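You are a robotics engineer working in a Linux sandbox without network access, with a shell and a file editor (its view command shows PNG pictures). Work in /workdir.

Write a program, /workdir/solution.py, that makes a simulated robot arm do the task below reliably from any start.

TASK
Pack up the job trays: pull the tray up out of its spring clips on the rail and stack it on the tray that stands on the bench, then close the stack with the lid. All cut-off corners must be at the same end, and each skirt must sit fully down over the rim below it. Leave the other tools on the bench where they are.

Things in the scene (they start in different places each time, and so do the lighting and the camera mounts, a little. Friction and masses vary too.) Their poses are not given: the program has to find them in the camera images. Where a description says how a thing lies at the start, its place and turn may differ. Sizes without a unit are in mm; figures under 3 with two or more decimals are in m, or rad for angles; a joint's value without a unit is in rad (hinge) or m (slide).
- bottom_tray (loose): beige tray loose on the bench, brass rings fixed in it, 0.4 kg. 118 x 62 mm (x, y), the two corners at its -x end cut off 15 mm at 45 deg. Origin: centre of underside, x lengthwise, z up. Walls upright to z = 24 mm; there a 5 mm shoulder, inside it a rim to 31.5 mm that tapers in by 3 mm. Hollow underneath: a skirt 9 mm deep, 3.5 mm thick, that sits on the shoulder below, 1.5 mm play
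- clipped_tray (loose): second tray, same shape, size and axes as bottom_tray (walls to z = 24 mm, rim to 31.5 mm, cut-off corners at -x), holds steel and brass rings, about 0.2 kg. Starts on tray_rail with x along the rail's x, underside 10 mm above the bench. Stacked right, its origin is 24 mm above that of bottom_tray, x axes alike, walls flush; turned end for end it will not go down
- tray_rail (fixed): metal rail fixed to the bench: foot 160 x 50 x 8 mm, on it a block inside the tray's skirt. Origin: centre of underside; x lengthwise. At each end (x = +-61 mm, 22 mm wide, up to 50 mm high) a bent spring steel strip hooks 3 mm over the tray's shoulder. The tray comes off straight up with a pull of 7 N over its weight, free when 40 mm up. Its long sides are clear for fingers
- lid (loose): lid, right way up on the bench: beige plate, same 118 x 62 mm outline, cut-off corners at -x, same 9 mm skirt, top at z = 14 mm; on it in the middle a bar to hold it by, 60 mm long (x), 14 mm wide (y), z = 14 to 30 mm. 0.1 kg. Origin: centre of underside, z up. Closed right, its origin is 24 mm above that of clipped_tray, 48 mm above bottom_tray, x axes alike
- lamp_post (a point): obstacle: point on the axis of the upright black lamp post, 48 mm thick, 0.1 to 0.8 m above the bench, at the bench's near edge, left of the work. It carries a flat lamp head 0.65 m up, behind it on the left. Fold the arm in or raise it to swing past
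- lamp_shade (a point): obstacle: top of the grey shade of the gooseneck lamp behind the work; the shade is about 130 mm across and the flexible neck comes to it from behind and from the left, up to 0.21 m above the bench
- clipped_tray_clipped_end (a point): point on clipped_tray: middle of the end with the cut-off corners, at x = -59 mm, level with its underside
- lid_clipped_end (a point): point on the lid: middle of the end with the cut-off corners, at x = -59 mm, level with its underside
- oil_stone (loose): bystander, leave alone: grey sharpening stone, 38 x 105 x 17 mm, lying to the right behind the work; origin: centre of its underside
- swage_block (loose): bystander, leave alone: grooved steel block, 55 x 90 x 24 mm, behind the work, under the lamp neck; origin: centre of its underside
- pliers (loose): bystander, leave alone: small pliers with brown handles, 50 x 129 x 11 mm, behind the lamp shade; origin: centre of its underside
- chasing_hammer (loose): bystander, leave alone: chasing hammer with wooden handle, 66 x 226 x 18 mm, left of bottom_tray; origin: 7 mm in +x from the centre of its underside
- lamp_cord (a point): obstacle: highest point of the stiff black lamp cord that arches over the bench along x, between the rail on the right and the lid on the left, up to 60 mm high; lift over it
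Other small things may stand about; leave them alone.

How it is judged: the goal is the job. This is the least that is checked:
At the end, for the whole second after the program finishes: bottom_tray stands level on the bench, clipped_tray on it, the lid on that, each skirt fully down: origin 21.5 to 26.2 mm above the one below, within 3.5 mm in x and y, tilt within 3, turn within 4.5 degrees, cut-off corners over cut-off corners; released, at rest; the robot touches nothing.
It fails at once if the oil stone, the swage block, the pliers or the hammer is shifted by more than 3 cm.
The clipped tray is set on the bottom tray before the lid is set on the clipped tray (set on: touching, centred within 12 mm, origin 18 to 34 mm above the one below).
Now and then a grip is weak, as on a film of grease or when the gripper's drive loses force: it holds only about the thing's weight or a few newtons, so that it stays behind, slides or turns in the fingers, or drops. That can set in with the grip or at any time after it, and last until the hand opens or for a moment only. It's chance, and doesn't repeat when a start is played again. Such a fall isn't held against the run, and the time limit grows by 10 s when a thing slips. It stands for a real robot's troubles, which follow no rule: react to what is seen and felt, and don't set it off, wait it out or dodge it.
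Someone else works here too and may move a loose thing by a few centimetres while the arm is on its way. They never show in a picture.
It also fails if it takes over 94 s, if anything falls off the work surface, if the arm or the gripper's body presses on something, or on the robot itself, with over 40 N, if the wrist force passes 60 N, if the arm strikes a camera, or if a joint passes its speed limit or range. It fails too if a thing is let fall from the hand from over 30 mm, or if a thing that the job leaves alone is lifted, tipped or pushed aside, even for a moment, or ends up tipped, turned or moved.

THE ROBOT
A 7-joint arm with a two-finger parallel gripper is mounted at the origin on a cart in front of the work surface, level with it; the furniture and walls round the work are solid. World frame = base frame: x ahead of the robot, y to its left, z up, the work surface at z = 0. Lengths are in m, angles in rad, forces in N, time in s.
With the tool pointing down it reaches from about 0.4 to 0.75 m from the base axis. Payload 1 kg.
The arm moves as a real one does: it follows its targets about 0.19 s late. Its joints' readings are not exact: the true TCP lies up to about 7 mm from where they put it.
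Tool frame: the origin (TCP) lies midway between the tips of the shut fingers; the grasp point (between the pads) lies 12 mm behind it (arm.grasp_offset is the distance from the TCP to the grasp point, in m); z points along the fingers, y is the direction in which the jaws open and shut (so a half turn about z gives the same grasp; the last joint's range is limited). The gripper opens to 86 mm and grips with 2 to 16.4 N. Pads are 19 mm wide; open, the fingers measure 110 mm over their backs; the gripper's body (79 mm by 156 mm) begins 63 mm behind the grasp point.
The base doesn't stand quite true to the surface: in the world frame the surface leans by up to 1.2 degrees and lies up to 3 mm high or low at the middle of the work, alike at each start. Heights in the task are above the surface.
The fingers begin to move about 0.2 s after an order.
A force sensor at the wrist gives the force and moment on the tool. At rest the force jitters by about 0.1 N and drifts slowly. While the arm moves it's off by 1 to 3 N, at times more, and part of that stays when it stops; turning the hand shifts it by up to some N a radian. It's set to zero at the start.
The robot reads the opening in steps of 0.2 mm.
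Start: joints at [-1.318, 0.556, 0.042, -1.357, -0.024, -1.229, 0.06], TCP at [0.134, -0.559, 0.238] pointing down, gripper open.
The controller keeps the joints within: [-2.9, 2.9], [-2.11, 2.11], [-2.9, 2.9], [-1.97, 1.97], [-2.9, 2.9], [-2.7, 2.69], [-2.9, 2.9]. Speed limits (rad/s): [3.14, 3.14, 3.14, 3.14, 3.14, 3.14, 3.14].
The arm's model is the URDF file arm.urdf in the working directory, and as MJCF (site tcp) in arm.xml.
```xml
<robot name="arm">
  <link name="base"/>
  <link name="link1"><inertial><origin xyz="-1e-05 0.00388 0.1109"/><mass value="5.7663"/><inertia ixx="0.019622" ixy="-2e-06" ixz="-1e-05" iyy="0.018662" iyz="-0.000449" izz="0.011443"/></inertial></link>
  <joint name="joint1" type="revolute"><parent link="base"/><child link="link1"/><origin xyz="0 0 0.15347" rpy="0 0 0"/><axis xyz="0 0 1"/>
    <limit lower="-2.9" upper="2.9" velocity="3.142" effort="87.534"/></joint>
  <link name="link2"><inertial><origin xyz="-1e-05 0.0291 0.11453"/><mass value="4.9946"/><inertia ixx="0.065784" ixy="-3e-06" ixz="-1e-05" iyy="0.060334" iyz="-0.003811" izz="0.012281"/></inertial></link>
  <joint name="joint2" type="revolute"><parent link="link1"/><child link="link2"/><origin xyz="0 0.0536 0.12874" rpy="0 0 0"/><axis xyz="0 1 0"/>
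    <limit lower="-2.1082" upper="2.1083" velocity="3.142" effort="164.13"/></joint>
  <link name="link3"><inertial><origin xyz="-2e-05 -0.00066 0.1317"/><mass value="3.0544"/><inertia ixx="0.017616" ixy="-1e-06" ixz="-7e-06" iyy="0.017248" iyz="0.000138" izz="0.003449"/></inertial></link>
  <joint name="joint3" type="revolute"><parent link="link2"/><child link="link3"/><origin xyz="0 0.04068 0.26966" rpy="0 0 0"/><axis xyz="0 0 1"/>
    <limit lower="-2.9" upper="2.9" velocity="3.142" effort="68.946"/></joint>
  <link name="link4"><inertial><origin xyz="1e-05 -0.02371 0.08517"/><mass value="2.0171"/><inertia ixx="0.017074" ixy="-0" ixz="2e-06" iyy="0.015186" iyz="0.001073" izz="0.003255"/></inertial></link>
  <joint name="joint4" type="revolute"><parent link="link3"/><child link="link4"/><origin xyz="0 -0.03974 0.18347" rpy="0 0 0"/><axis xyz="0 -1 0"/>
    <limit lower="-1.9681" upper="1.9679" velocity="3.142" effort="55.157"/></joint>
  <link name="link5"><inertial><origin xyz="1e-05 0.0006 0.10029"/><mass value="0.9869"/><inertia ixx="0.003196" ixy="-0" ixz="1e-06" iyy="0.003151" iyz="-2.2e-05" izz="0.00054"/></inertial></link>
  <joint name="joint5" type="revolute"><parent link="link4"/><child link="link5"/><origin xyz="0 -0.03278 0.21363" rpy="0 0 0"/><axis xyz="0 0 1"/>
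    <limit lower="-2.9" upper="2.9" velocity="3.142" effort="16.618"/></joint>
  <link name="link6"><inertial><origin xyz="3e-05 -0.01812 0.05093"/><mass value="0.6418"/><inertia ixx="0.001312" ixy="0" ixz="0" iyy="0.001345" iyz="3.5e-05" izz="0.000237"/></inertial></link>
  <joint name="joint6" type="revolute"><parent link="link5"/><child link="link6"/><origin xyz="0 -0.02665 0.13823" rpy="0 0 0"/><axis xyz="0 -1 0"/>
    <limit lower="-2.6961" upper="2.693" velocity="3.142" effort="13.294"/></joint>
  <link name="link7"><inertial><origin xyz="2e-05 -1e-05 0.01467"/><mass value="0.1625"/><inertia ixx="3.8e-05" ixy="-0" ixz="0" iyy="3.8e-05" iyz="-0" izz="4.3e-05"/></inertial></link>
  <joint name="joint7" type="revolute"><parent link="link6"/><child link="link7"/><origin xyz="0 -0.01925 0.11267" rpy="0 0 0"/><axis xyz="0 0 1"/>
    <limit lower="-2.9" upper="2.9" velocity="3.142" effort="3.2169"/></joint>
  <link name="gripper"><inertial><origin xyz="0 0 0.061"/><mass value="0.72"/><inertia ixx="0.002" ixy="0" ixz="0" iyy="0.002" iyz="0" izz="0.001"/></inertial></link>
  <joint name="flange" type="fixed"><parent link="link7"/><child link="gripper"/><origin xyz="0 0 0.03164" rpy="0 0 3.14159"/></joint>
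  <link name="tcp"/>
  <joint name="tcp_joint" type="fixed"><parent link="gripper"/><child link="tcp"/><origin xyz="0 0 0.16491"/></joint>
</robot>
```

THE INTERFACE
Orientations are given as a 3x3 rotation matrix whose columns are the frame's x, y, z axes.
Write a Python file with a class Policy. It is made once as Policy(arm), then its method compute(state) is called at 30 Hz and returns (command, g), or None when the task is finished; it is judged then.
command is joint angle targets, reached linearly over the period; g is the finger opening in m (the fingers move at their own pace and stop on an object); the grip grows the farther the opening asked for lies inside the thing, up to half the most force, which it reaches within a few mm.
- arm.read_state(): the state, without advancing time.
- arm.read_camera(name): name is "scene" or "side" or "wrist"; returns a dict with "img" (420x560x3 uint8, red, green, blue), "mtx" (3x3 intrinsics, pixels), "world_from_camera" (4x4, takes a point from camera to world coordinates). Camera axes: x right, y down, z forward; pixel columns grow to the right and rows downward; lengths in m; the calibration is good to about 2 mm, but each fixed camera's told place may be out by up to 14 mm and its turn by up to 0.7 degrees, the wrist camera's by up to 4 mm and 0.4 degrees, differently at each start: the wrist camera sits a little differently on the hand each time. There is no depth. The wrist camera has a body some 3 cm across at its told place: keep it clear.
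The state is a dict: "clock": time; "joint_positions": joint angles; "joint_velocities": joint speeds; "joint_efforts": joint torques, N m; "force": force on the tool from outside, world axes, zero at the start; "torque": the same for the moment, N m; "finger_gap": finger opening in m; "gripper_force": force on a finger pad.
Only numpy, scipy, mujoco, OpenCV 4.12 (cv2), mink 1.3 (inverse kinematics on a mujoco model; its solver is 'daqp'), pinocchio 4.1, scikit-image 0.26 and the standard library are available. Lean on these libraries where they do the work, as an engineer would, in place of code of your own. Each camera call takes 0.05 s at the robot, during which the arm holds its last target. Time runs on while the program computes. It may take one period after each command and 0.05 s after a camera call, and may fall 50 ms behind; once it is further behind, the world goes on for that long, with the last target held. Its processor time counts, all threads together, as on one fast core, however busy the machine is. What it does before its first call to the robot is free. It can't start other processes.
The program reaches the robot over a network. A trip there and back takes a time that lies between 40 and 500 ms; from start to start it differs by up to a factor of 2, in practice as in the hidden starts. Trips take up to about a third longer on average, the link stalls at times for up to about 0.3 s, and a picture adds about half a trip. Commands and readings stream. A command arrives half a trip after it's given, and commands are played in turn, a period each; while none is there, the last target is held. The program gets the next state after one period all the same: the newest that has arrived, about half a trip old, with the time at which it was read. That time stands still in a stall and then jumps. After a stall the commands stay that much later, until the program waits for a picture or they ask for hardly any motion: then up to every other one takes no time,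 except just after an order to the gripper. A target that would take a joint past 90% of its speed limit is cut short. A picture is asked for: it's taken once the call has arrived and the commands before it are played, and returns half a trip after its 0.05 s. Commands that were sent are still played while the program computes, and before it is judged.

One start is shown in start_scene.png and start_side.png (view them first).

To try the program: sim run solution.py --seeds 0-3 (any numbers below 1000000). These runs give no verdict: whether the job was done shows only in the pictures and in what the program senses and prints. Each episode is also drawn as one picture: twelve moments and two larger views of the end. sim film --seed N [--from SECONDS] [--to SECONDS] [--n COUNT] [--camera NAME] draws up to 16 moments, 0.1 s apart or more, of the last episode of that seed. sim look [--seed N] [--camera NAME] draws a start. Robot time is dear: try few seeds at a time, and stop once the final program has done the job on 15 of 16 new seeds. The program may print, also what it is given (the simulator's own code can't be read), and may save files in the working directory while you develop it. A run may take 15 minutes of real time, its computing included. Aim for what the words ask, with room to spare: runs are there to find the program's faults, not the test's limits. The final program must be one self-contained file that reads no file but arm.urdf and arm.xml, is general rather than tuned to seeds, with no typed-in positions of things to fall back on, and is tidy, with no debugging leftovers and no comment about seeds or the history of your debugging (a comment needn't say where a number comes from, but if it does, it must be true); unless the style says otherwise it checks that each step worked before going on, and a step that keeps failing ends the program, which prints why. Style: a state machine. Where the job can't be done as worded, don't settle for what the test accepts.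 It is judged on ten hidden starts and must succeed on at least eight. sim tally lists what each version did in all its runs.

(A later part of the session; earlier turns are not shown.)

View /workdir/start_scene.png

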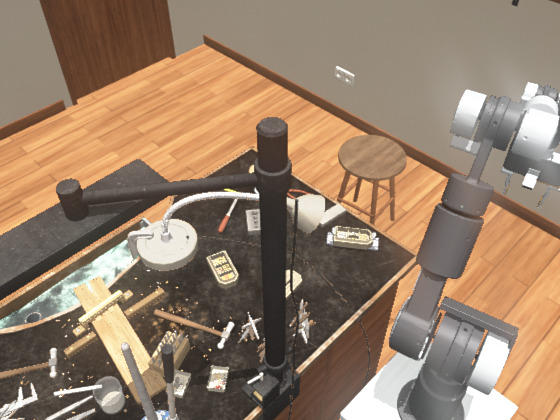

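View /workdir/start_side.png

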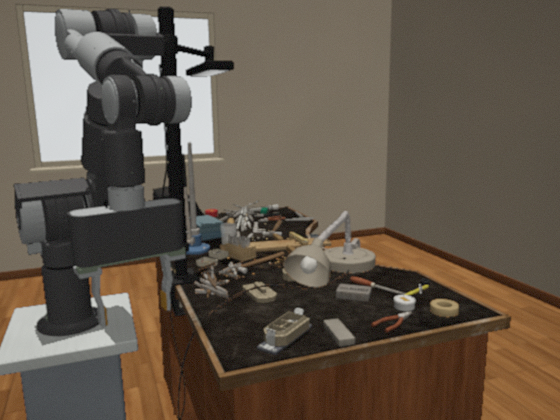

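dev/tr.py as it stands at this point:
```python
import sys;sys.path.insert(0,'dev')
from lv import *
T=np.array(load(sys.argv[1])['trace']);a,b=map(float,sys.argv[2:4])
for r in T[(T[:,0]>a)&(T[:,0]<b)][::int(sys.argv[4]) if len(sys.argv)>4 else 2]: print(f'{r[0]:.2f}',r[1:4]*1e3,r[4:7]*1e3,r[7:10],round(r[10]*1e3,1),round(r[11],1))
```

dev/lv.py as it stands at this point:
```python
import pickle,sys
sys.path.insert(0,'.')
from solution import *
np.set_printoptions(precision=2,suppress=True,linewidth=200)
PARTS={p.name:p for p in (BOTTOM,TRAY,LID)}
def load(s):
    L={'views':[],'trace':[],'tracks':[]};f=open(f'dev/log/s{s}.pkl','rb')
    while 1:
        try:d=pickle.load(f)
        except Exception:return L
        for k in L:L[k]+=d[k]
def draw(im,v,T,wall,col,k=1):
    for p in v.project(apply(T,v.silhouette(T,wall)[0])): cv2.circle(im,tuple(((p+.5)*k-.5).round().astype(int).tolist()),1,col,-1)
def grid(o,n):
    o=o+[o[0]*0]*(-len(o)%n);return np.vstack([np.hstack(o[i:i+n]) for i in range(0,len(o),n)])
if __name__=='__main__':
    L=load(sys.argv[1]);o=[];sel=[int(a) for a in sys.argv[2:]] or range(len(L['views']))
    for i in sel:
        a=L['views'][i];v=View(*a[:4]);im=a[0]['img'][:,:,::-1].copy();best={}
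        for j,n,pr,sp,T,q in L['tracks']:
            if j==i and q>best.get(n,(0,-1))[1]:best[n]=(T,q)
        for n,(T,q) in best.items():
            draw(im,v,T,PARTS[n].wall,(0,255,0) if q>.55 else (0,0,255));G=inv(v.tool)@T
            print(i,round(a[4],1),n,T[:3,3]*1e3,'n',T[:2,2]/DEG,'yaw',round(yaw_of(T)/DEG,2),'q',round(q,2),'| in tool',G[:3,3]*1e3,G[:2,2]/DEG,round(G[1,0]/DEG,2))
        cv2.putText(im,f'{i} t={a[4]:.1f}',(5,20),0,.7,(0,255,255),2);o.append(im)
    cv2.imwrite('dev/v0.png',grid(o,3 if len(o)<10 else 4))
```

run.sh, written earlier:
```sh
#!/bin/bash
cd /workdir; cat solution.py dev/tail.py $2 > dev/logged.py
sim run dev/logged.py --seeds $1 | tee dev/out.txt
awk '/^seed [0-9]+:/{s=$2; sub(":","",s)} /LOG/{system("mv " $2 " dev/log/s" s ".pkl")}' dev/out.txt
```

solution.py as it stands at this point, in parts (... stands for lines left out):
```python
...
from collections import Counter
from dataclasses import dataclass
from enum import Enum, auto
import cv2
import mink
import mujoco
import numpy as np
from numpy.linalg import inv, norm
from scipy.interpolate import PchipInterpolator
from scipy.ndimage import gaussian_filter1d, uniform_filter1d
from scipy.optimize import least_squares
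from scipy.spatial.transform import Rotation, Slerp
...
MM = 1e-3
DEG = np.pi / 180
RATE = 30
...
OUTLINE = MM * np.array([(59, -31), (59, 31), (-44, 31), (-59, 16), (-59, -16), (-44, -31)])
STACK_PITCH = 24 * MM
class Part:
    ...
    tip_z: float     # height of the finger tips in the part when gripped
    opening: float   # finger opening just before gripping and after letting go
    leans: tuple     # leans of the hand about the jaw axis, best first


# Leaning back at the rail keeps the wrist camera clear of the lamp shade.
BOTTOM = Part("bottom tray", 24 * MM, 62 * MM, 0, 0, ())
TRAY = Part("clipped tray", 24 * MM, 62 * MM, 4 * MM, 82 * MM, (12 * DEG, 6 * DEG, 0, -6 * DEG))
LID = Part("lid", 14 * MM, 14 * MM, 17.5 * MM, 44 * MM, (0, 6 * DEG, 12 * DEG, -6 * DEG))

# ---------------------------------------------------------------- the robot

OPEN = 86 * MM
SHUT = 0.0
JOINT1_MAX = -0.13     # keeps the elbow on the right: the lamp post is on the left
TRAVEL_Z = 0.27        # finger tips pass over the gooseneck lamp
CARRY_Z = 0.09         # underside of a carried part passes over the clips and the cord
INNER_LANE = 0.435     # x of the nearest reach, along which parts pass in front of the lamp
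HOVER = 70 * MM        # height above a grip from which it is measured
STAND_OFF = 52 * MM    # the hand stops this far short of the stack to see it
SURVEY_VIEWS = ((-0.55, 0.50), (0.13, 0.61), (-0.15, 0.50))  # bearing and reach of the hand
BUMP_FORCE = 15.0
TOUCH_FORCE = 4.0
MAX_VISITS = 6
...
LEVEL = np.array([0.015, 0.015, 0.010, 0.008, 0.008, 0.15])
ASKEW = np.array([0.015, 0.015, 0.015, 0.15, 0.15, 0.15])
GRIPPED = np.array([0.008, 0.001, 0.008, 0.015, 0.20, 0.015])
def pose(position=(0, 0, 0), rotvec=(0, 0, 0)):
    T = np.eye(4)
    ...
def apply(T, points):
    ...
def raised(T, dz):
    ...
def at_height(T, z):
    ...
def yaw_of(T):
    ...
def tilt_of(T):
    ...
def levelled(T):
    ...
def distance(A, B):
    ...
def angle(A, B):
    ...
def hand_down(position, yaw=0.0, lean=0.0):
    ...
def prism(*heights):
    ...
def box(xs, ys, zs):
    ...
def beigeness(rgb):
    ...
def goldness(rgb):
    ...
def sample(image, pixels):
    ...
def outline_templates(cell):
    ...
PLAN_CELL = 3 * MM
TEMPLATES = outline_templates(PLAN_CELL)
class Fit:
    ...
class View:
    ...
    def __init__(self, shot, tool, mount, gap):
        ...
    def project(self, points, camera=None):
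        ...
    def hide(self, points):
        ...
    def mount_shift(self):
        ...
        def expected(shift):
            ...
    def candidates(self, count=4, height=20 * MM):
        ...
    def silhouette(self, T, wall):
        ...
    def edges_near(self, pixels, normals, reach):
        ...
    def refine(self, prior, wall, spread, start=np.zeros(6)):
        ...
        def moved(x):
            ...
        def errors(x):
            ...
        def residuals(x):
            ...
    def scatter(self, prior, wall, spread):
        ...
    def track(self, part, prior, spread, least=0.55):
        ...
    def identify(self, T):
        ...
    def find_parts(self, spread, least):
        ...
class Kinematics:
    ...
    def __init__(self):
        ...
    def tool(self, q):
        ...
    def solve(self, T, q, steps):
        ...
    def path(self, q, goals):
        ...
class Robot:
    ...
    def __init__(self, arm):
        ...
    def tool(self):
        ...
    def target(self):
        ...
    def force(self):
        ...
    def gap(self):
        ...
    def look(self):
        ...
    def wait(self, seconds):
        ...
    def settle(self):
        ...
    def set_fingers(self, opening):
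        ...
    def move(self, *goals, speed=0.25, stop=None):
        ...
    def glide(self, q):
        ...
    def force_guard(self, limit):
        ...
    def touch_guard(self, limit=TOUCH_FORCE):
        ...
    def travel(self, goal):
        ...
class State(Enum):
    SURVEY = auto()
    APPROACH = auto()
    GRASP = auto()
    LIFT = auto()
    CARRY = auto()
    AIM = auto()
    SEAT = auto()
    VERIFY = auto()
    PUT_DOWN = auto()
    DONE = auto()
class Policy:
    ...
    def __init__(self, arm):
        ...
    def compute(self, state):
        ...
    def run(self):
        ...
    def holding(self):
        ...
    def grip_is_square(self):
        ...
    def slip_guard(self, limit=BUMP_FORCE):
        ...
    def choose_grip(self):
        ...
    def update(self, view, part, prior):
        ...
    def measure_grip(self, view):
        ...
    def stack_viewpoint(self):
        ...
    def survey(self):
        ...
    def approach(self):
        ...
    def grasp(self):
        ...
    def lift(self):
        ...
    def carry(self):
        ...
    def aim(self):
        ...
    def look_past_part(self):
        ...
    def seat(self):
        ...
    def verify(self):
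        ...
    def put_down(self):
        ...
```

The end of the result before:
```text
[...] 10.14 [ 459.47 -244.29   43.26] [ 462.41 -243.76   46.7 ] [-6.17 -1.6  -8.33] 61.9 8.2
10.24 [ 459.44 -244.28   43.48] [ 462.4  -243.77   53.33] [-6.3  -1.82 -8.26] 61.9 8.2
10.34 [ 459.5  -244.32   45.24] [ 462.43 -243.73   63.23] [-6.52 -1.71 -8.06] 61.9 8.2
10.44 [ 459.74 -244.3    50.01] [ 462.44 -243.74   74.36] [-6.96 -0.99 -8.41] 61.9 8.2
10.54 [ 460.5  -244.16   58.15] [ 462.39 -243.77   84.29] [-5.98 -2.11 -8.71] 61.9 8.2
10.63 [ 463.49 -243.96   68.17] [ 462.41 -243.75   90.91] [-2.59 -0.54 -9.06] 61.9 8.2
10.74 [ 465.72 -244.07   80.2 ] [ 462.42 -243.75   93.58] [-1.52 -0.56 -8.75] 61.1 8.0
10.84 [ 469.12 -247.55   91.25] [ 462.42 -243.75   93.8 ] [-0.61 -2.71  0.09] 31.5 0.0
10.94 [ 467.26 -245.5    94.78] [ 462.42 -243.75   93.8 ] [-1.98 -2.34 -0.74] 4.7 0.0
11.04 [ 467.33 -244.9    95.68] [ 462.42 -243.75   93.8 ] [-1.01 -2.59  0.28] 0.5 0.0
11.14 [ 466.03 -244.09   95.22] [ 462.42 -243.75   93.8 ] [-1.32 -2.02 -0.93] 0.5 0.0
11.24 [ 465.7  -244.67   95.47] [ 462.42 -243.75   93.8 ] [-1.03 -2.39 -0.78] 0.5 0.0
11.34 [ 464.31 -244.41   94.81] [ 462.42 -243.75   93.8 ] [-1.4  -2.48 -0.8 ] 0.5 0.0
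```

```bash
cd /workdir; sim film --seed 5 --from 7.6 --to 11.3 --n 12 --camera wrist; python3 dev/tr.py 4 8.3 12 3; ls -t pics | head -1; cp pics/$(ls -t pics | head -1) dev/v1.png
```

View /workdir/dev/v1.png

```text
picture: /workdir/pics/part_0_5.png
8.32 [ 497.86 -306.94   14.8 ] [ 498.03 -306.34   15.1 ] [ 2.74 -0.48  0.95] 61.9 8.2
8.43 [ 497.99 -306.8    14.79] [ 498.03 -306.34   15.51] [ 2.65 -0.67  0.75] 61.9 8.2
8.53 [ 498.12 -306.67   14.81] [ 498.03 -306.34   16.11] [ 2.99 -0.76  0.41] 61.9 8.2
8.62 [ 498.14 -306.59   14.8 ] [ 498.03 -306.34   16.89] [ 3.32 -0.92  0.94] 61.9 8.2
8.72 [ 498.14 -306.52   14.8 ] [ 498.03 -306.34   17.85] [ 3.19 -1.03  1.01] 61.9 8.2
8.82 [ 498.14 -306.31   14.79] [ 498.02 -306.35   19.  ] [ 3.5  -1.29  0.57] 61.9 8.2
8.93 [ 497.96 -305.69   14.81] [ 498.02 -306.35   20.32] [ 3.55 -1.14  1.2 ] 61.9 8.2
9.03 [ 497.6  -304.97   14.88] [ 498.02 -306.35   21.79] [ 3.72 -1.08 -0.22] 61.9 8.2
9.12 [ 497.09 -304.99   15.75] [ 498.02 -306.35   23.4 ] [ 4.49 -2.54 -3.68] 61.9 8.2
9.22 [ 496.97 -305.     17.25] [ 498.04 -306.33   25.1 ] [ 5.02 -3.56 -6.61] 61.9 8.2
9.32 [ 496.84 -304.99   19.62] [ 498.05 -306.32   26.89] [ 4.03 -3.48 -6.56] 61.9 8.2
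9.43 [ 496.97 -304.95   21.79] [ 498.06 -306.31   28.73] [ 4.55 -3.11 -7.71] 61.9 8.2
9.53 [ 496.82 -304.95   23.94] [ 498.06 -306.31   30.58] [ 4.99 -3.8  -7.62] 61.9 8.2
9.62 [ 496.56 -304.94   25.89] [ 498.05 -306.32   32.42] [ 5.07 -3.85 -7.55] 61.9 8.2
9.72 [ 496.49 -304.91   27.92] [ 498.04 -306.33   34.21] [ 4.39 -3.21 -8.02] 61.9 8.2
9.82 [ 496.68 -304.84   29.92] [ 498.02 -306.35   35.92] [ 4.42 -3.44 -8.02] 61.9 8.2
9.93 [ 497.   -304.74   31.86] [ 498.02 -306.35   37.53] [ 4.07 -2.32 -7.68] 61.9 8.2
10.03 [ 497.26 -304.67   33.75] [ 498.02 -306.35   39.  ] [ 3.41 -2.05 -7.67] 61.9 8.2
10.12 [ 497.43 -304.63   35.49] [ 498.02 -306.35   40.32] [ 3.58 -1.24 -7.79] 61.8 8.2
10.22 [ 497.55 -304.61   37.08] [ 498.03 -306.34   41.47] [ 3.75 -0.57 -7.93] 61.6 8.2
10.32 [ 497.63 -304.65   38.52] [ 498.03 -306.34   42.43] [ 3.41 -0.9  -8.77] 61.2 8.1
10.43 [ 498.4  -306.03   40.62] [ 498.03 -306.34   43.21] [ 4.01 -1.88 -3.61] 52.9 9.8
10.53 [ 501.39 -307.72   44.98] [ 498.03 -306.34   43.8 ] [3.41 0.02 0.56] 17.1 0.0
10.62 [ 499.78 -307.16   44.54] [ 498.03 -306.34   44.22] [ 2.45 -0.37 -0.09] 2.1 0.0
10.72 [ 500.02 -307.26   44.96] [ 498.03 -306.34   44.48] [ 2.55 -0.55 -0.08] 0.5 0.0
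10.82 [ 499.51 -306.94   44.58] [ 498.03 -306.34   44.61] [ 2.83 -0.57 -0.33] 0.5 0.0
10.93 [ 499.64 -307.25   45.37] [ 498.03 -306.34   44.65] [ 2.96 -0.21 -0.06] 0.5 0.0
11.03 [ 499.65 -307.03   45.61] [ 498.03 -306.34   44.69] [3.01 0.01 0.21] 0.5 0.0
11.12 [ 499.48 -307.25   45.66] [ 498.03 -306.34   46.25] [ 3.05 -0.39  0.2 ] 0.5 0.0
11.22 [ 498.83 -307.03   45.37] [ 498.02 -306.35   51.54] [ 2.7  -0.23  0.5 ] 0.5 0.0
11.32 [ 497.87 -306.91   45.42] [ 498.04 -306.32   60.53] [ 2.72 -0.3  -0.35] 0.5 0.0
11.43 [ 497.37 -306.51   47.79] [ 498.04 -306.33   71.53] [ 2.97 -0.23 -0.14] 0.5 0.0
11.53 [ 496.29 -305.67   53.12] [ 498.03 -306.34   82.11] [ 3.2  -0.46 -1.28] 0.5 0.0
11.62 [ 494.86 -304.69   61.25] [ 498.02 -306.34   90.  ] [ 2.67 -0.57 -0.91] 0.5 0.0
11.72 [ 496.19 -305.65   72.24] [ 498.03 -306.34   93.94] [3.54 0.15 0.01] 0.5 0.0
11.82 [ 497.14 -306.61   82.5 ] [ 498.03 -306.34   94.66] [ 2.99 -0.45  0.59] 0.5 0.0
11.93 [ 497.35 -306.93   89.46] [ 498.03 -306.34   94.66] [ 2.62 -0.78  1.4 ] 0.5 0.0
part_0_5.png
```

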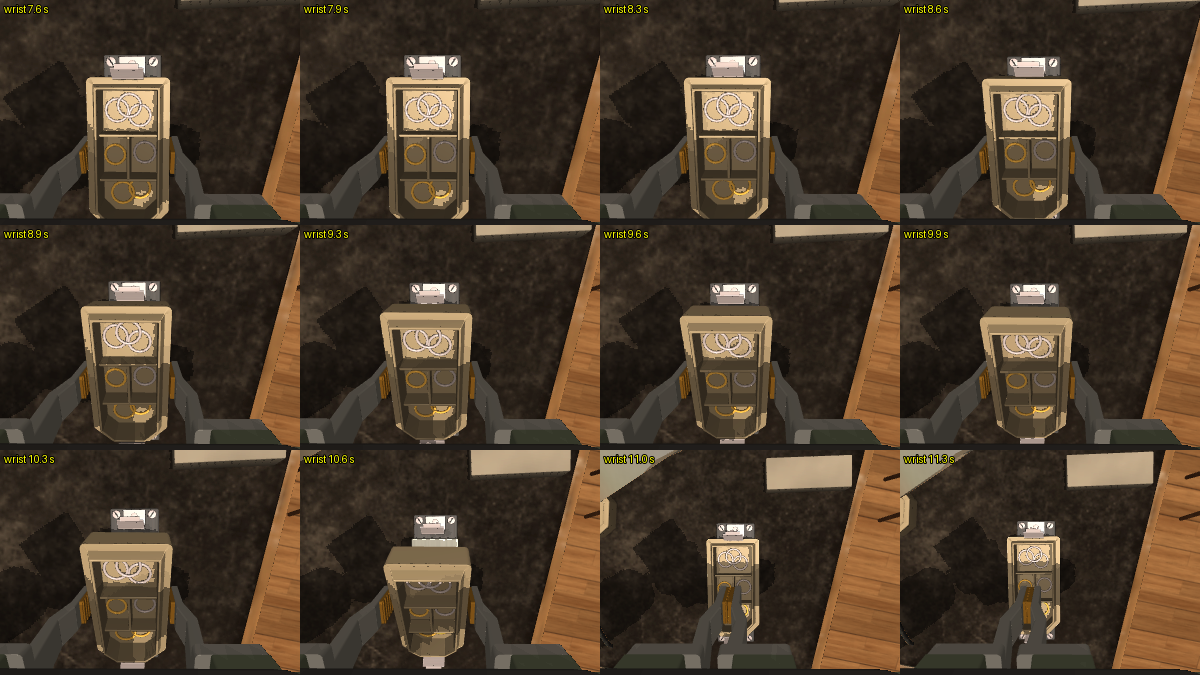

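```bash
cd /workdir; sed -i 's/24 \* MM, 62 \* MM, 4 \* MM, 82/24 * MM, 62 * MM, 2 * MM, 82/; s/"lid", 14 \* MM, 14/"lid", 12.5 * MM, 14/' solution.py; cat > dev/pull.py <<'E'

def _run(s):
    r=s.robot; np.set_printoptions(precision=2,suppress=True)
    s.poses[BOTTOM]=pose()
    yield from s.survey(); yield from s.approach(); yield from s.grasp()
    def rep():
        v=r.look();ok=s.measure_grip(v); print(r.state['clock'],ok,s.grip[:3,3]*1e3,s.grip[:2,2]/DEG)
    T=r.target; rep(); P=s.poses[TRAY]@pose((0,-.024,.009))
    R=raised(P@pose(rotvec=(9*DEG,0,0))@inv(P)@T,.002)
    yield from r.move(R,speed=.02,stop=lambda:False)
    yield from r.settle(); rep()
    yield from r.move(raised(R,.012),raised(T,.045),raised(T,.08),speed=.06,stop=lambda:False)
    yield from r.settle();rep()
    yield from r.move(raised(T,.08)@pose((0,.06,0)));yield from r.settle();rep()
_P.run=_run
E
dev/run.sh 4-5 dev/pull.py; python3 dev/tr.py 5 6.8 10.5 3;echo; python3 dev/tr.py 4 7.8 11.5 3; python3 dev/lv.py 4
```

View /workdir/dev/v0.png

```text
seed 4: ran (13.87 s, 0.38 s of it while the program computed)
  peaks (forces smoothed over 0.04 s; joint_speed as a share of its limit): {'wrist_N': 10.17, 'joint_speed': 0.51}
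  printed:
    LOG dev/log/1799219495.967.pkl
    7.8 True [ 2.39 -0.05  2.27] [11.98  0.01]
    9.4917 True [2.39 0.02 2.39] [11.92  0.13]
    11.25 True [-4.33 -0.09 19.69] [43.48  0.47]
    12.375 True [-4.46 -0.22 19.87] [43.5   0.99]
seed 5: ran (12.65 s, 0.45 s of it while the program computed)
  peaks (forces smoothed over 0.04 s; joint_speed as a share of its limit): {'wrist_N': 8.73, 'joint_speed': 0.53}
  printed:
    LOG dev/log/1799219495.934.pkl
    6.7833 True [ 3.54 -0.01  2.3 ] [12.    0.22]
    8.45 True [3.27 0.08 2.14] [10.95  0.16]
    10.1667 False [3.27 0.08 2.14] [10.95  0.16]
    11.2167 False [3.27 0.08 2.14] [10.95  0.16]
seed 4 drawn, picture: /workdir/pics/film_15_4.png
seed 5 drawn, picture: /workdir/pics/film_15_5.png
2 run
6.95 [ 463.2  -243.18   11.89] [ 462.45 -243.75   11.83] [-1.25 -2.59 -0.31] 61.9 8.2
7.05 [ 463.2  -243.18   11.89] [ 462.47 -243.72   11.95] [-1.09 -2.66 -0.81] 61.9 8.2
7.15 [ 462.98 -243.35   11.88] [ 462.48 -243.67   12.24] [-1.32 -2.39 -0.72] 61.9 8.2
7.25 [ 462.61 -243.56   11.92] [ 462.45 -243.65   12.73] [-0.67 -2.89 -0.2 ] 61.9 8.2
7.35 [ 462.11 -243.59   12.03] [ 462.36 -243.65   13.41] [ 1.89 -1.77  0.14] 61.9 8.2
7.45 [ 461.2  -243.89   12.36] [ 462.33 -243.51   14.35] [ 2.14 -0.89 -0.05] 61.9 8.2
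7.55 [ 461.22 -243.74   12.83] [ 462.41 -243.17   15.49] [ 1.59 -0.56  0.01] 61.9 8.2
7.65 [ 461.26 -243.57   13.4 ] [ 462.32 -243.1    16.32] [ 2.19 -0.84 -1.23] 61.9 8.2
7.75 [ 461.22 -243.49   14.09] [ 462.23 -243.1    16.92] [ 2.33 -0.91 -2.27] 61.9 8.2
7.85 [ 461.25 -243.34   14.72] [ 462.23 -243.07   17.35] [ 1.64 -2.54 -2.87] 61.9 8.2
7.95 [ 461.57 -242.93   15.26] [ 462.26 -243.03   17.59] [ 0.61 -3.   -2.51] 61.9 8.2
8.05 [ 461.65 -242.71   15.65] [ 462.27 -243.01   17.66] [ 1.24 -3.24 -4.28] 61.9 8.2
8.15 [ 461.63 -242.77   15.95] [ 462.27 -243.01   17.66] [ 0.99 -3.7  -6.06] 61.9 8.2
8.25 [ 461.48 -242.82   16.17] [ 462.27 -243.01   17.66] [ 0.89 -3.67 -7.72] 61.9 8.2
8.35 [ 461.41 -243.02   16.94] [ 462.27 -243.01   17.66] [ 0.41 -3.97 -5.04] 61.9 8.2
8.45 [ 461.69 -243.04   17.36] [ 462.26 -243.     17.67] [ 0.13 -3.97 -3.75] 61.9 8.2
8.67 [ 461.74 -243.02   17.39] [ 462.01 -242.37   18.22] [ 0.04 -4.   -4.41] 61.9 8.2
8.77 [ 461.77 -243.02   17.39] [ 461.41 -240.98   20.52] [ 0.07 -3.76 -4.72] 61.9 8.2
8.87 [ 461.71 -242.98   17.5 ] [ 461.56 -241.51   25.88] [ 0.31 -4.79 -5.37] 61.9 8.2
8.97 [ 461.59 -242.98   18.08] [ 462.7  -244.26   34.58] [ 0.68 -5.99 -5.58] 61.9 8.2
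9.07 [ 461.04 -243.26   20.63] [ 462.42 -243.29   43.93] [ 0.87 -6.38 -6.5 ] 61.9 8.2
9.17 [ 461.22 -244.68   28.75] [ 461.85 -242.98   54.26] [-0.42 -3.05 -4.38] 61.9 8.2
9.27 [ 458.93 -245.17   37.42] [ 462.67 -244.03   65.71] [-3.54 -4.72 -5.94] 61.9 8.2
9.37 [ 456.24 -243.73   46.86] [ 462.46 -243.75   75.27] [-5.54 -4.78 -7.96] 62.1 8.2
9.47 [ 462.35 -243.58   60.62] [ 462.44 -243.75   83.09] [ 0.41 -2.43 -2.71] 61.9 8.2
9.57 [ 460.51 -245.73   70.44] [ 462.44 -243.75   88.38] [-2.02 -2.9  -2.52] 61.9 8.2
9.67 [ 460.4  -246.6    78.76] [ 462.45 -243.75   91.09] [-1.3  -3.07 -1.64] 61.9 8.2
9.77 [ 460.86 -244.08   84.43] [ 462.45 -243.75   91.81] [-1.06 -2.85 -1.86] 61.9 8.2
9.87 [ 460.57 -243.92   88.12] [ 462.45 -243.75   91.83] [-1.68 -2.43 -1.91] 61.9 8.2
9.97 [ 460.5  -242.78   89.69] [ 462.45 -243.75   91.83] [-1.54 -2.5  -2.82] 61.9 8.2
10.07 [ 460.51 -242.71   90.27] [ 462.45 -243.75   91.83] [-1.26 -2.61 -2.47] 61.9 8.2
10.17 [ 460.47 -242.51   90.44] [ 462.47 -243.86   91.83] [-1.45 -2.47 -2.94] 61.9 8.2
10.38 [ 461.94 -243.26   91.43] [ 463.46 -248.96   91.83] [-1.28 -2.54 -2.68] 61.9 8.2
10.48 [ 462.29 -243.37   91.64] [ 466.27 -263.68   91.84] [-1.46 -2.43 -2.99] 61.9 8.2

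7.99 [ 497.89 -306.89   12.8 ] [ 498.01 -306.35   12.64] [ 3.12 -0.05  0.69] 61.9 8.2
8.09 [ 497.9  -306.88   12.79] [ 498.02 -306.32   12.75] [3.18 0.05 0.68] 61.9 8.2
8.19 [ 497.9  -306.88   12.8 ] [ 498.04 -306.27   13.05] [3.05 0.1  1.06] 62.1 8.2
8.29 [ 497.89 -306.88   12.78] [ 498.03 -306.21   13.56] [ 2.71 -0.06  1.96] 62.1 8.2
8.39 [ 497.76 -306.51   12.84] [ 497.98 -306.16   14.27] [ 3.65 -1.09  2.96] 62.1 8.2
8.49 [ 497.38 -305.5    13.14] [ 497.92 -306.06   15.19] [ 2.91 -0.93  3.77] 62.1 8.2
8.59 [ 497.45 -305.34   13.59] [ 497.91 -305.87   16.25] [ 2.93 -1.51  3.26] 62.1 8.2
8.69 [ 497.56 -305.13   14.14] [ 497.84 -305.79   17.08] [ 3.67 -0.53  3.42] 62.1 8.2
8.79 [ 497.6  -304.99   14.75] [ 497.79 -305.74   17.71] [ 3.36 -0.42  2.88] 62.1 8.2
8.89 [ 497.69 -305.04   15.37] [ 497.8  -305.68   18.16] [ 3.57 -0.74  2.25] 62.1 8.2
8.99 [ 497.79 -305.1    15.92] [ 497.82 -305.64   18.4 ] [ 2.65 -1.83  1.8 ] 62.1 8.2
9.09 [ 497.97 -305.13   16.39] [ 497.83 -305.62   18.47] [ 2.28 -3.17  1.56] 62.1 8.2
9.19 [ 498.07 -305.17   16.73] [ 497.83 -305.62   18.47] [ 2.51 -3.11 -0.64] 62.1 8.2
9.29 [ 498.1  -305.19   16.92] [ 497.83 -305.62   18.47] [ 3.44 -3.49 -2.74] 62.1 8.2
9.39 [ 498.1  -305.21   17.01] [ 497.83 -305.62   18.47] [ 4.11 -4.09 -4.85] 62.1 8.2
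9.49 [ 498.07 -305.19   17.09] [ 497.82 -305.61   18.48] [ 4.73 -4.21 -6.67] 62.1 8.2
9.75 [ 497.77 -305.25   17.34] [ 497.48 -305.     18.94] [ 5.15 -4.46 -7.48] 62.1 8.2
9.85 [ 497.65 -305.25   17.43] [ 496.72 -303.67   21.05] [ 5.16 -4.81 -7.65] 62.1 8.2
9.95 [ 497.53 -305.24   17.59] [ 497.01 -304.22   26.51] [ 5.36 -5.44 -7.8 ] 62.1 8.2
10.05 [ 497.12 -305.18   18.15] [ 498.33 -306.71   35.49] [ 5.01 -5.78 -7.78] 62.3 8.2
10.15 [ 496.51 -304.96   19.46] [ 497.96 -305.93   44.74] [ 5.37 -6.11 -8.44] 62.8 8.2
10.25 [ 496.55 -304.91   25.78] [ 497.47 -305.71   55.04] [ 5.05 -1.02 -5.41] 63.0 8.0
10.35 [ 498.34 -305.74   35.3 ] [ 498.21 -306.59   66.52] [ 5.44 -1.4  -7.06] 62.3 8.1
10.45 [ 499.79 -304.84   45.75] [ 498.01 -306.35   76.08] [ 7.21 -1.48 -7.  ] 62.1 8.2
10.55 [ 499.71 -304.13   57.32] [ 498.   -306.36   83.89] [ 6.94 -0.61 -6.48] 61.9 8.2
10.65 [ 493.37 -305.92   66.82] [ 498.01 -306.35   89.18] [-1.48 -0.49 -1.77] 61.9 8.2
10.75 [ 496.49 -308.86   76.3 ] [ 498.01 -306.35   91.9 ] [ 4.48 -2.5  -3.07] 61.9 8.2
10.85 [ 494.79 -306.41   82.69] [ 498.01 -306.35   92.62] [ 2.7   0.39 -2.85] 61.9 8.2
10.95 [ 494.62 -307.01   87.35] [ 498.01 -306.35   92.63] [ 3.55 -0.67 -1.96] 61.9 8.2
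11.05 [ 495.33 -305.22   89.48] [ 498.01 -306.35   92.63] [ 3.    0.37 -2.27] 61.9 8.2
11.15 [ 496.44 -306.22   91.21] [ 498.01 -306.35   92.63] [ 3.14 -0.7  -2.29] 61.9 8.2
11.25 [ 496.77 -306.33   91.77] [ 498.03 -306.46   92.63] [ 2.94 -0.3  -2.64] 61.9 8.2
1 1.9 clipped tray [ 496.38 -304.79   10.9 ] n [0.42 0.07] yaw 12.36 q 0.85 | in tool [ 82.98   0.21 259.23] [ 0.34 -0.36] -39.77
1 1.9 lid [497.8   17.69  -0.61] n [-0.69  5.28] yaw 90.22 q 1.0 | in tool [ -84.79 -275.18  271.06] [-3.34 -4.21] -48.47
2 4.9 clipped tray [ 495.79 -306.48   10.31] n [-0.23 -0.08] yaw 12.31 q 0.92 | in tool [-19.52   1.15  71.69] [11.35  0.09] 0.13
3 5.9 clipped tray [ 495.58 -306.88   10.35] n [-0.28 -0.09] yaw 12.31 q 0.93 | in tool [-11.14   0.3   37.25] [11.88  0.03] 0.01
4 7.8 clipped tray [ 495.56 -307.22   10.52] n [-0.24 -0.04] yaw 12.31 q 0.83 | in tool [-2.82 -0.05  1.72] [11.98 -0.02] -0.03
5 9.5 clipped tray [ 495.57 -305.26   14.82] n [ 1.61 -8.7 ] yaw 12.39 q 0.92 | in tool [-2.84  0.03  1.84] [11.92 -0.15] -0.05
6 11.2 clipped tray [ 489.   -307.83   73.62] n [33.66  7.98] yaw 12.38 q 1.0 | in tool [-12.13   0.16  16.11] [43.48 -0.72] 0.0
7 12.3 clipped tray [ 503.94 -365.21   74.64] n [33.36  8.79] yaw 12.38 q 0.99 | in tool [-12.18   0.28  16.31] [43.48 -1.43] 0.08
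```

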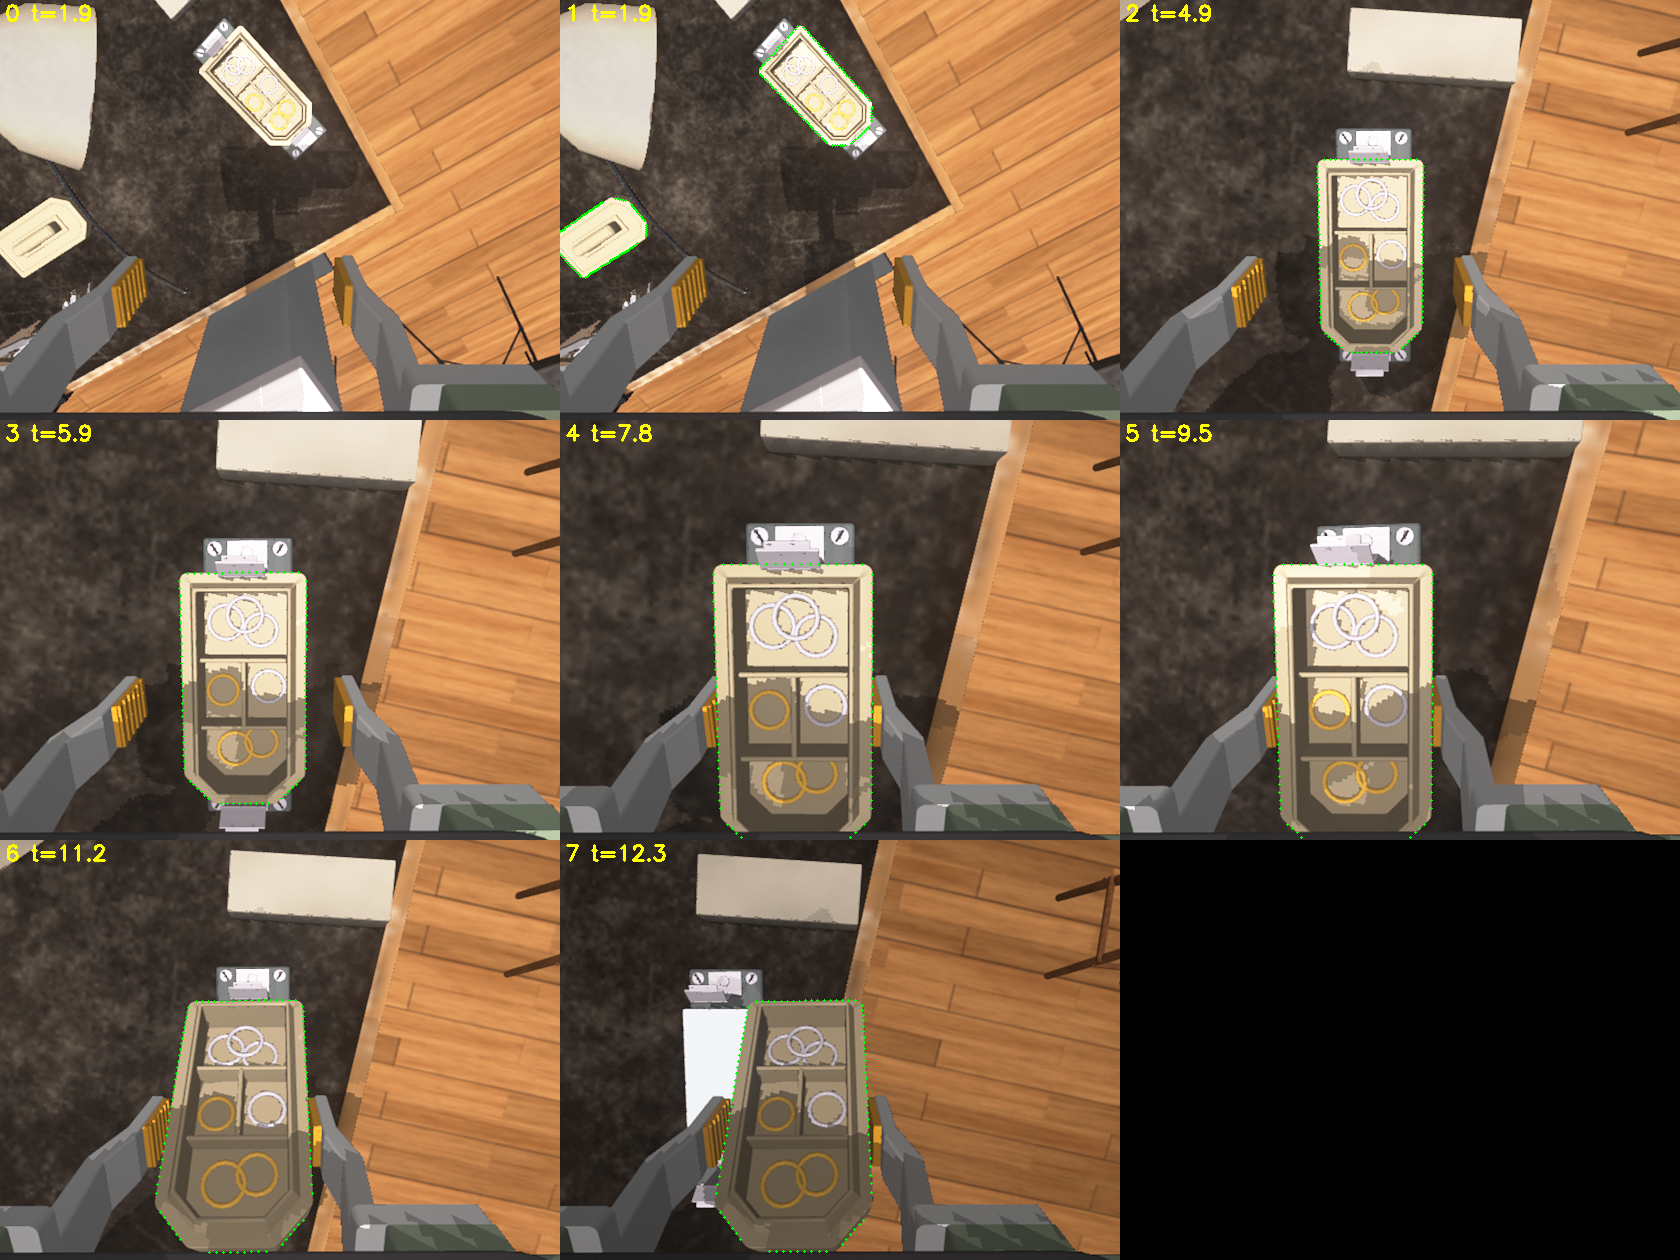

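```bash
cd /workdir; cat > dev/pull.py <<'E'

def _run(s):
    r=s.robot; np.set_printoptions(precision=2,suppress=True)
    s.poses[BOTTOM]=pose()
    yield from s.survey(); yield from s.approach(); yield from s.grasp()
    def rep():
        v=r.look();ok=s.measure_grip(v); print(r.state['clock'],ok,s.grip[:3,3]*1e3,s.grip[:2,2]/DEG)
    T=r.target; rep(); P=s.poses[TRAY]@pose((0,-.026,.006))
    R=[P@pose(rotvec=(a*DEG,0,0))@inv(P)@T for a in (9,18)]
    yield from r.move(*R,speed=.03,stop=lambda:False)
    yield from r.settle(); rep()
    yield from r.move(raised(R[-1],.045),speed=.025,stop=lambda:False)
    yield from r.move(raised(T,.08),speed=.06,stop=lambda:False)
    yield from r.settle();rep()
_P.run=_run
E
dev/run.sh 4-5 dev/pull.py; python3 dev/tr.py 5 6.8 12 3;echo; python3 dev/tr.py 4 7.8 13 3
```

```text
seed 4: ran (14.64 s, 0.4 s of it while the program computed)
  peaks (forces smoothed over 0.04 s; joint_speed as a share of its limit): {'wrist_N': 5.68, 'joint_speed': 0.51}
  printed:
    LOG dev/log/1799219639.651.pkl
    7.8333 True [ 2.41 -0.05  2.3 ] [11.95  0.02]
    9.925 True [2.49 0.22 1.47] [12.21  1.33]
    13.15 True [2.15 0.15 2.03] [11.72  0.76]
seed 5: ran (13.42 s, 0.46 s of it while the program computed)
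  peaks (forces smoothed over 0.04 s; joint_speed as a share of its limit): {'wrist_N': 5.53, 'joint_speed': 0.53}
  printed:
    LOG dev/log/1799219639.611.pkl
    6.7833 True [ 3.49 -0.03  2.32] [11.89  0.14]
    8.8417 True [ 3.36 -0.2   2.14] [11.71 -0.06]
    11.9917 True [ 1.97 -0.1   2.08] [ 4.26 -0.14]
seed 4 drawn, picture: /workdir/pics/film_17_4.png
seed 5 drawn, picture: /workdir/pics/film_17_5.png
2 run
6.94 [ 463.18 -243.25   11.9 ] [ 462.48 -243.75   11.85] [-1.54 -2.68  0.13] 61.9 8.2
7.04 [ 463.17 -243.25   11.9 ] [ 462.5  -243.73   11.92] [-1.63 -2.51  0.23] 61.9 8.2
7.14 [ 463.18 -243.25   11.9 ] [ 462.53 -243.71   12.11] [-1.7  -2.67  0.39] 61.9 8.2
7.24 [ 463.15 -243.26   11.93] [ 462.51 -243.73   12.44] [-0.75 -2.04  0.84] 61.9 8.2
7.34 [ 462.25 -243.53   12.04] [ 462.43 -243.8    12.95] [ 1.28 -1.41  1.43] 61.9 8.2
7.44 [ 461.46 -243.78   12.35] [ 462.43 -243.66   13.8 ] [ 1.9  -0.63  1.58] 61.9 8.2
7.54 [ 461.41 -243.69   12.82] [ 462.3  -243.61   14.84] [ 0.96 -0.13  3.15] 61.9 8.2
7.64 [ 461.45 -243.49   13.46] [ 462.24 -243.7    15.67] [1.63 0.15 2.72] 61.9 8.2
7.74 [ 461.55 -243.29   14.24] [ 462.57 -243.31   16.56] [ 0.   -0.88  3.39] 61.9 8.2
7.84 [ 461.79 -243.02   14.81] [ 462.39 -243.69   17.48] [-1.02 -2.84  3.66] 62.1 8.2
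7.94 [ 461.85 -242.78   15.39] [ 462.5  -243.6    18.37] [-0.21 -2.3   2.96] 62.1 8.3
8.04 [ 461.87 -242.64   16.07] [ 462.49 -243.66   19.06] [ 0.8  -1.01  2.31] 62.3 8.3
8.14 [ 461.66 -242.98   16.92] [ 462.44 -243.79   19.55] [ 0.99 -1.83  2.03] 62.3 8.2
8.24 [ 461.71 -243.1    17.64] [ 462.43 -243.86   19.86] [ 0.1  -2.37  2.28] 62.3 8.2
8.34 [ 461.82 -243.22   18.2 ] [ 462.44 -243.87   20.02] [-0.24 -2.69  2.97] 62.3 8.2
8.44 [ 461.93 -243.37   18.62] [ 462.44 -243.88   20.06] [ 0.22 -2.92  1.55] 62.3 8.2
8.54 [ 461.97 -243.45   18.88] [ 462.44 -243.88   20.06] [ 0.38 -2.54  0.53] 62.3 8.2
8.64 [ 461.98 -243.48   19.02] [ 462.44 -243.88   20.06] [ 0.51 -3.03 -0.92] 62.3 8.2
8.74 [ 461.99 -243.5    19.09] [ 462.44 -243.88   20.06] [ 0.61 -3.34 -2.41] 62.3 8.2
8.84 [ 461.98 -243.51   19.13] [ 462.44 -243.88   20.06] [ 0.57 -3.45 -3.61] 62.3 8.2
9.06 [ 461.93 -243.54   19.26] [ 462.44 -243.88   20.22] [ 0.41 -3.46 -4.54] 62.3 8.2
9.16 [ 461.93 -243.56   19.34] [ 462.44 -243.88   20.86] [ 0.18 -3.28 -4.35] 62.3 8.1
9.26 [ 461.95 -243.56   19.39] [ 462.44 -243.88   22.18] [ 0.4  -3.72 -4.32] 62.3 8.1
9.36 [ 461.95 -243.57   19.54] [ 462.43 -243.89   24.29] [ 0.65 -3.51 -4.23] 62.3 8.1
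9.46 [ 461.87 -243.57   19.72] [ 462.42 -243.9    27.18] [ 0.56 -3.65 -4.28] 62.3 8.1
9.56 [ 461.84 -243.53   20.35] [ 462.42 -243.9    30.77] [ 1.19 -4.47 -5.01] 62.3 8.1
9.66 [ 461.87 -243.55   23.87] [ 462.44 -243.88   34.92] [ 0.7  -4.42 -3.9 ] 62.3 8.1
9.76 [ 461.85 -243.58   27.98] [ 462.48 -243.83   39.44] [ 0.87 -3.74 -4.  ] 62.3 8.1
9.86 [ 461.61 -243.22   32.35] [ 462.48 -243.82   44.12] [ 0.34 -2.91 -3.97] 62.3 8.1
9.96 [ 461.64 -243.75   36.86] [ 462.46 -243.86   48.72] [-0.02 -2.55 -4.66] 62.3 8.1
10.06 [ 461.72 -244.45   41.59] [ 462.42 -243.9    53.02] [ 0.57 -3.4  -4.02] 62.3 8.1
10.16 [ 463.24 -245.21   46.67] [ 462.42 -243.91   56.81] [ 1.62 -3.4  -2.95] 62.1 8.2
10.26 [ 462.94 -244.55   51.26] [ 462.43 -243.89   59.95] [ 0.74 -3.77 -3.48] 61.9 8.2
10.36 [ 462.17 -244.17   54.85] [ 462.44 -243.88   62.32] [ 0.21 -3.35 -2.06] 61.9 8.2
10.46 [ 460.55 -244.15   57.87] [ 462.44 -243.88   63.9 ] [-1.74 -2.87 -2.83] 61.9 8.2
10.56 [ 460.56 -243.92   60.4 ] [ 462.44 -243.88   64.75] [-1.7  -3.26 -2.62] 61.9 8.2
10.66 [ 461.25 -244.6    62.66] [ 462.44 -243.88   65.04] [-1.27 -3.52 -2.87] 61.9 8.2
10.76 [ 461.25 -244.84   63.91] [ 462.44 -243.88   65.08] [-1.04 -3.47 -2.4 ] 61.9 8.2
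10.86 [ 461.45 -244.64   64.58] [ 462.47 -243.87   66.02] [-1.25 -3.01 -2.57] 61.9 8.2
10.96 [ 461.27 -245.06   64.84] [ 462.43 -243.92   69.15] [-1.46 -3.48 -2.32] 61.9 8.2
11.06 [ 463.07 -245.66   66.17] [ 462.51 -243.77   74.35] [-0.87 -3.28 -2.57] 61.9 8.2
11.16 [ 465.11 -245.76   68.83] [ 462.57 -243.67   80.52] [-0.71 -3.59 -2.82] 61.9 8.2
11.26 [ 465.07 -243.73   72.44] [ 462.28 -244.01   86.23] [-1.87 -2.4  -3.23] 61.9 8.2
11.36 [ 465.24 -243.63   78.3 ] [ 462.26 -243.93   90.08] [-1.14 -2.91 -3.05] 61.9 8.2
11.46 [ 465.3  -242.35   84.29] [ 462.46 -243.76   91.7 ] [-2.02 -2.84 -2.05] 61.9 8.2
11.56 [ 464.29 -242.66   89.41] [ 462.48 -243.75   91.84] [-1.49 -2.01 -2.38] 61.9 8.2
11.66 [ 462.91 -244.46   92.75] [ 462.48 -243.75   91.84] [-1.93 -2.23 -1.69] 61.9 8.2
11.76 [ 463.   -244.87   93.41] [ 462.48 -243.75   91.84] [-2.12 -2.74 -2.57] 61.9 8.2
11.86 [ 462.55 -244.23   92.51] [ 462.48 -243.75   91.84] [-2.18 -2.71 -2.62] 61.9 8.2
11.96 [ 462.33 -244.44   92.08] [ 462.48 -243.75   91.84] [-1.77 -2.45 -2.75] 61.9 8.2

7.83 [ 497.86 -306.89   12.78] [ 498.   -306.35   12.63] [ 3.26 -0.26  0.35] 62.1 8.2
8.09 [ 497.86 -306.89   12.79] [ 498.01 -306.34   12.67] [3.18 0.09 0.61] 62.1 8.2
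8.19 [ 497.87 -306.9    12.79] [ 498.03 -306.31   12.82] [3.06 0.13 0.9 ] 62.1 8.2
8.29 [ 497.86 -306.89   12.78] [ 498.04 -306.29   13.12] [2.86 0.09 1.45] 62.1 8.2
8.39 [ 497.85 -306.88   12.79] [ 498.02 -306.3    13.58] [ 3.46 -0.53  1.98] 62.1 8.2
8.49 [ 497.45 -305.73   12.98] [ 497.97 -306.29   14.29] [ 2.85 -0.88  4.24] 62.1 8.2
8.59 [ 497.48 -305.52   13.37] [ 497.9  -306.19   15.27] [ 2.63 -1.56  4.52] 62.1 8.2
8.69 [ 497.54 -305.31   13.76] [ 497.78 -306.26   16.15] [ 3.34 -0.74  4.47] 62.1 8.2
8.79 [ 497.55 -305.08   14.04] [ 498.01 -306.01   17.05] [ 3.21 -0.63  3.72] 62.1 8.3
8.89 [ 497.67 -304.79   14.6 ] [ 497.97 -306.2    17.97] [ 2.09 -1.52  3.71] 62.3 8.3
8.99 [ 498.12 -304.55   14.95] [ 497.97 -306.28   18.87] [ 1.55 -2.56  2.77] 62.5 8.3
9.09 [ 498.48 -304.6    15.87] [ 498.01 -306.28   19.63] [ 2.22 -2.65  3.83] 62.5 8.3
9.19 [ 498.55 -304.68   16.54] [ 497.98 -306.4    20.19] [ 2.66 -1.89  3.85] 62.6 8.3
9.29 [ 498.61 -304.87   17.4 ] [ 497.97 -306.46   20.56] [ 3.91 -1.95  2.17] 62.5 8.2
9.39 [ 498.71 -305.02   18.08] [ 497.98 -306.48   20.77] [ 3.28 -2.17  2.75] 62.5 8.2
9.49 [ 498.85 -305.13   18.6 ] [ 497.98 -306.48   20.84] [ 2.71 -2.9   2.87] 62.6 8.3
9.59 [ 498.94 -305.23   19.01] [ 497.98 -306.48   20.85] [ 3.09 -3.26  1.12] 62.5 8.2
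9.69 [ 498.96 -305.3    19.24] [ 497.98 -306.48   20.85] [ 4.66 -3.18 -0.77] 62.5 8.2
9.79 [ 498.85 -305.36   19.37] [ 497.98 -306.48   20.85] [ 5.02 -3.56 -2.81] 62.5 8.2
9.89 [ 498.23 -305.53   19.48] [ 497.98 -306.48   20.85] [ 4.55 -3.56 -3.94] 62.5 8.1
10.15 [ 497.7  -305.67   19.87] [ 497.98 -306.48   20.92] [ 4.51 -2.88 -5.02] 62.5 8.1
10.25 [ 497.66 -305.68   19.93] [ 497.98 -306.48   21.37] [ 4.64 -2.62 -5.02] 62.5 8.1
10.35 [ 497.63 -305.7    19.97] [ 497.98 -306.48   22.44] [ 4.74 -2.5  -5.23] 62.5 8.1
10.45 [ 497.59 -305.71   20.07] [ 497.98 -306.49   24.29] [ 4.29 -2.6  -5.07] 62.5 8.1
10.55 [ 497.5  -305.74   20.19] [ 497.97 -306.5    26.92] [ 4.5  -2.58 -4.75] 62.5 8.1
10.65 [ 497.36 -305.75   20.43] [ 497.97 -306.5    30.29] [ 4.53 -2.89 -5.09] 62.5 8.1
10.75 [ 497.03 -305.81   21.8 ] [ 497.97 -306.49   34.28] [ 4.51 -3.43 -6.15] 62.5 8.1
10.85 [ 497.29 -305.71   25.91] [ 498.   -306.46   38.7 ] [ 4.27 -2.2  -5.12] 62.5 8.1
10.95 [ 497.4  -305.02   30.32] [ 498.01 -306.45   43.35] [ 4.7  -0.94 -4.05] 62.5 8.1
11.05 [ 497.4  -304.01   34.37] [ 498.   -306.47   48.  ] [ 3.84  0.08 -4.4 ] 62.5 8.1
11.15 [ 497.37 -304.95   39.03] [ 497.98 -306.49   52.42] [ 3.97 -0.43 -4.36] 62.5 8.1
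11.25 [ 497.55 -306.04   43.94] [ 497.97 -306.49   56.4 ] [ 3.65 -0.21 -4.79] 62.5 8.1
11.35 [ 498.49 -306.98   48.99] [ 497.98 -306.49   59.77] [ 4.64 -0.74 -3.23] 62.1 8.2
11.45 [ 497.14 -306.94   53.39] [ 497.98 -306.48   62.41] [ 3.45  0.43 -3.25] 61.9 8.2
11.55 [ 496.8  -307.04   56.53] [ 497.98 -306.48   64.25] [ 3.05 -0.45 -3.66] 61.9 8.2
11.65 [ 497.46 -307.02   59.92] [ 497.98 -306.48   65.33] [ 3.92 -0.56 -3.64] 61.9 8.2
11.75 [ 497.06 -307.64   62.37] [ 497.98 -306.48   65.78] [ 3.45 -0.75 -3.41] 61.9 8.2
11.85 [ 497.28 -307.28   64.07] [ 497.98 -306.48   65.85] [ 3.34 -0.94 -2.92] 61.9 8.2
11.95 [ 497.26 -307.32   65.06] [ 498.   -306.48   66.28] [ 3.19 -0.87 -3.02] 61.9 8.2
12.05 [ 497.34 -307.19   65.5 ] [ 497.98 -306.51   68.64] [ 3.31 -0.96 -3.17] 61.9 8.2
12.15 [ 497.48 -306.97   65.95] [ 498.03 -306.4    73.22] [ 3.14 -0.82 -3.66] 61.9 8.2
12.25 [ 500.23 -309.12   67.89] [ 498.   -306.42   79.24] [ 4.3  -0.93 -3.9 ] 61.9 8.2
12.35 [ 499.72 -307.78   70.55] [ 498.15 -306.21   85.25] [ 3.49 -0.63 -2.58] 61.9 8.2
12.45 [ 499.97 -307.38   75.14] [ 497.7  -306.64   89.84] [ 3.2  -1.15 -3.58] 61.9 8.2
12.55 [ 500.45 -306.67   81.44] [ 497.95 -306.38   92.19] [ 3.66 -1.08 -3.26] 61.9 8.2
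12.65 [ 500.49 -305.52   87.41] [ 498.   -306.35   92.63] [ 4.21  0.29 -2.35] 61.9 8.2
12.75 [ 498.92 -306.64   92.17] [ 498.   -306.35   92.63] [ 2.05 -0.11 -2.12] 61.9 8.2
12.85 [ 497.67 -308.34   94.75] [ 498.   -306.35   92.63] [ 2.59 -0.62 -2.34] 61.9 8.2
12.95 [ 497.96 -307.97   94.41] [ 498.   -306.35   92.63] [ 2.88 -0.69 -2.47] 61.9 8.2
```

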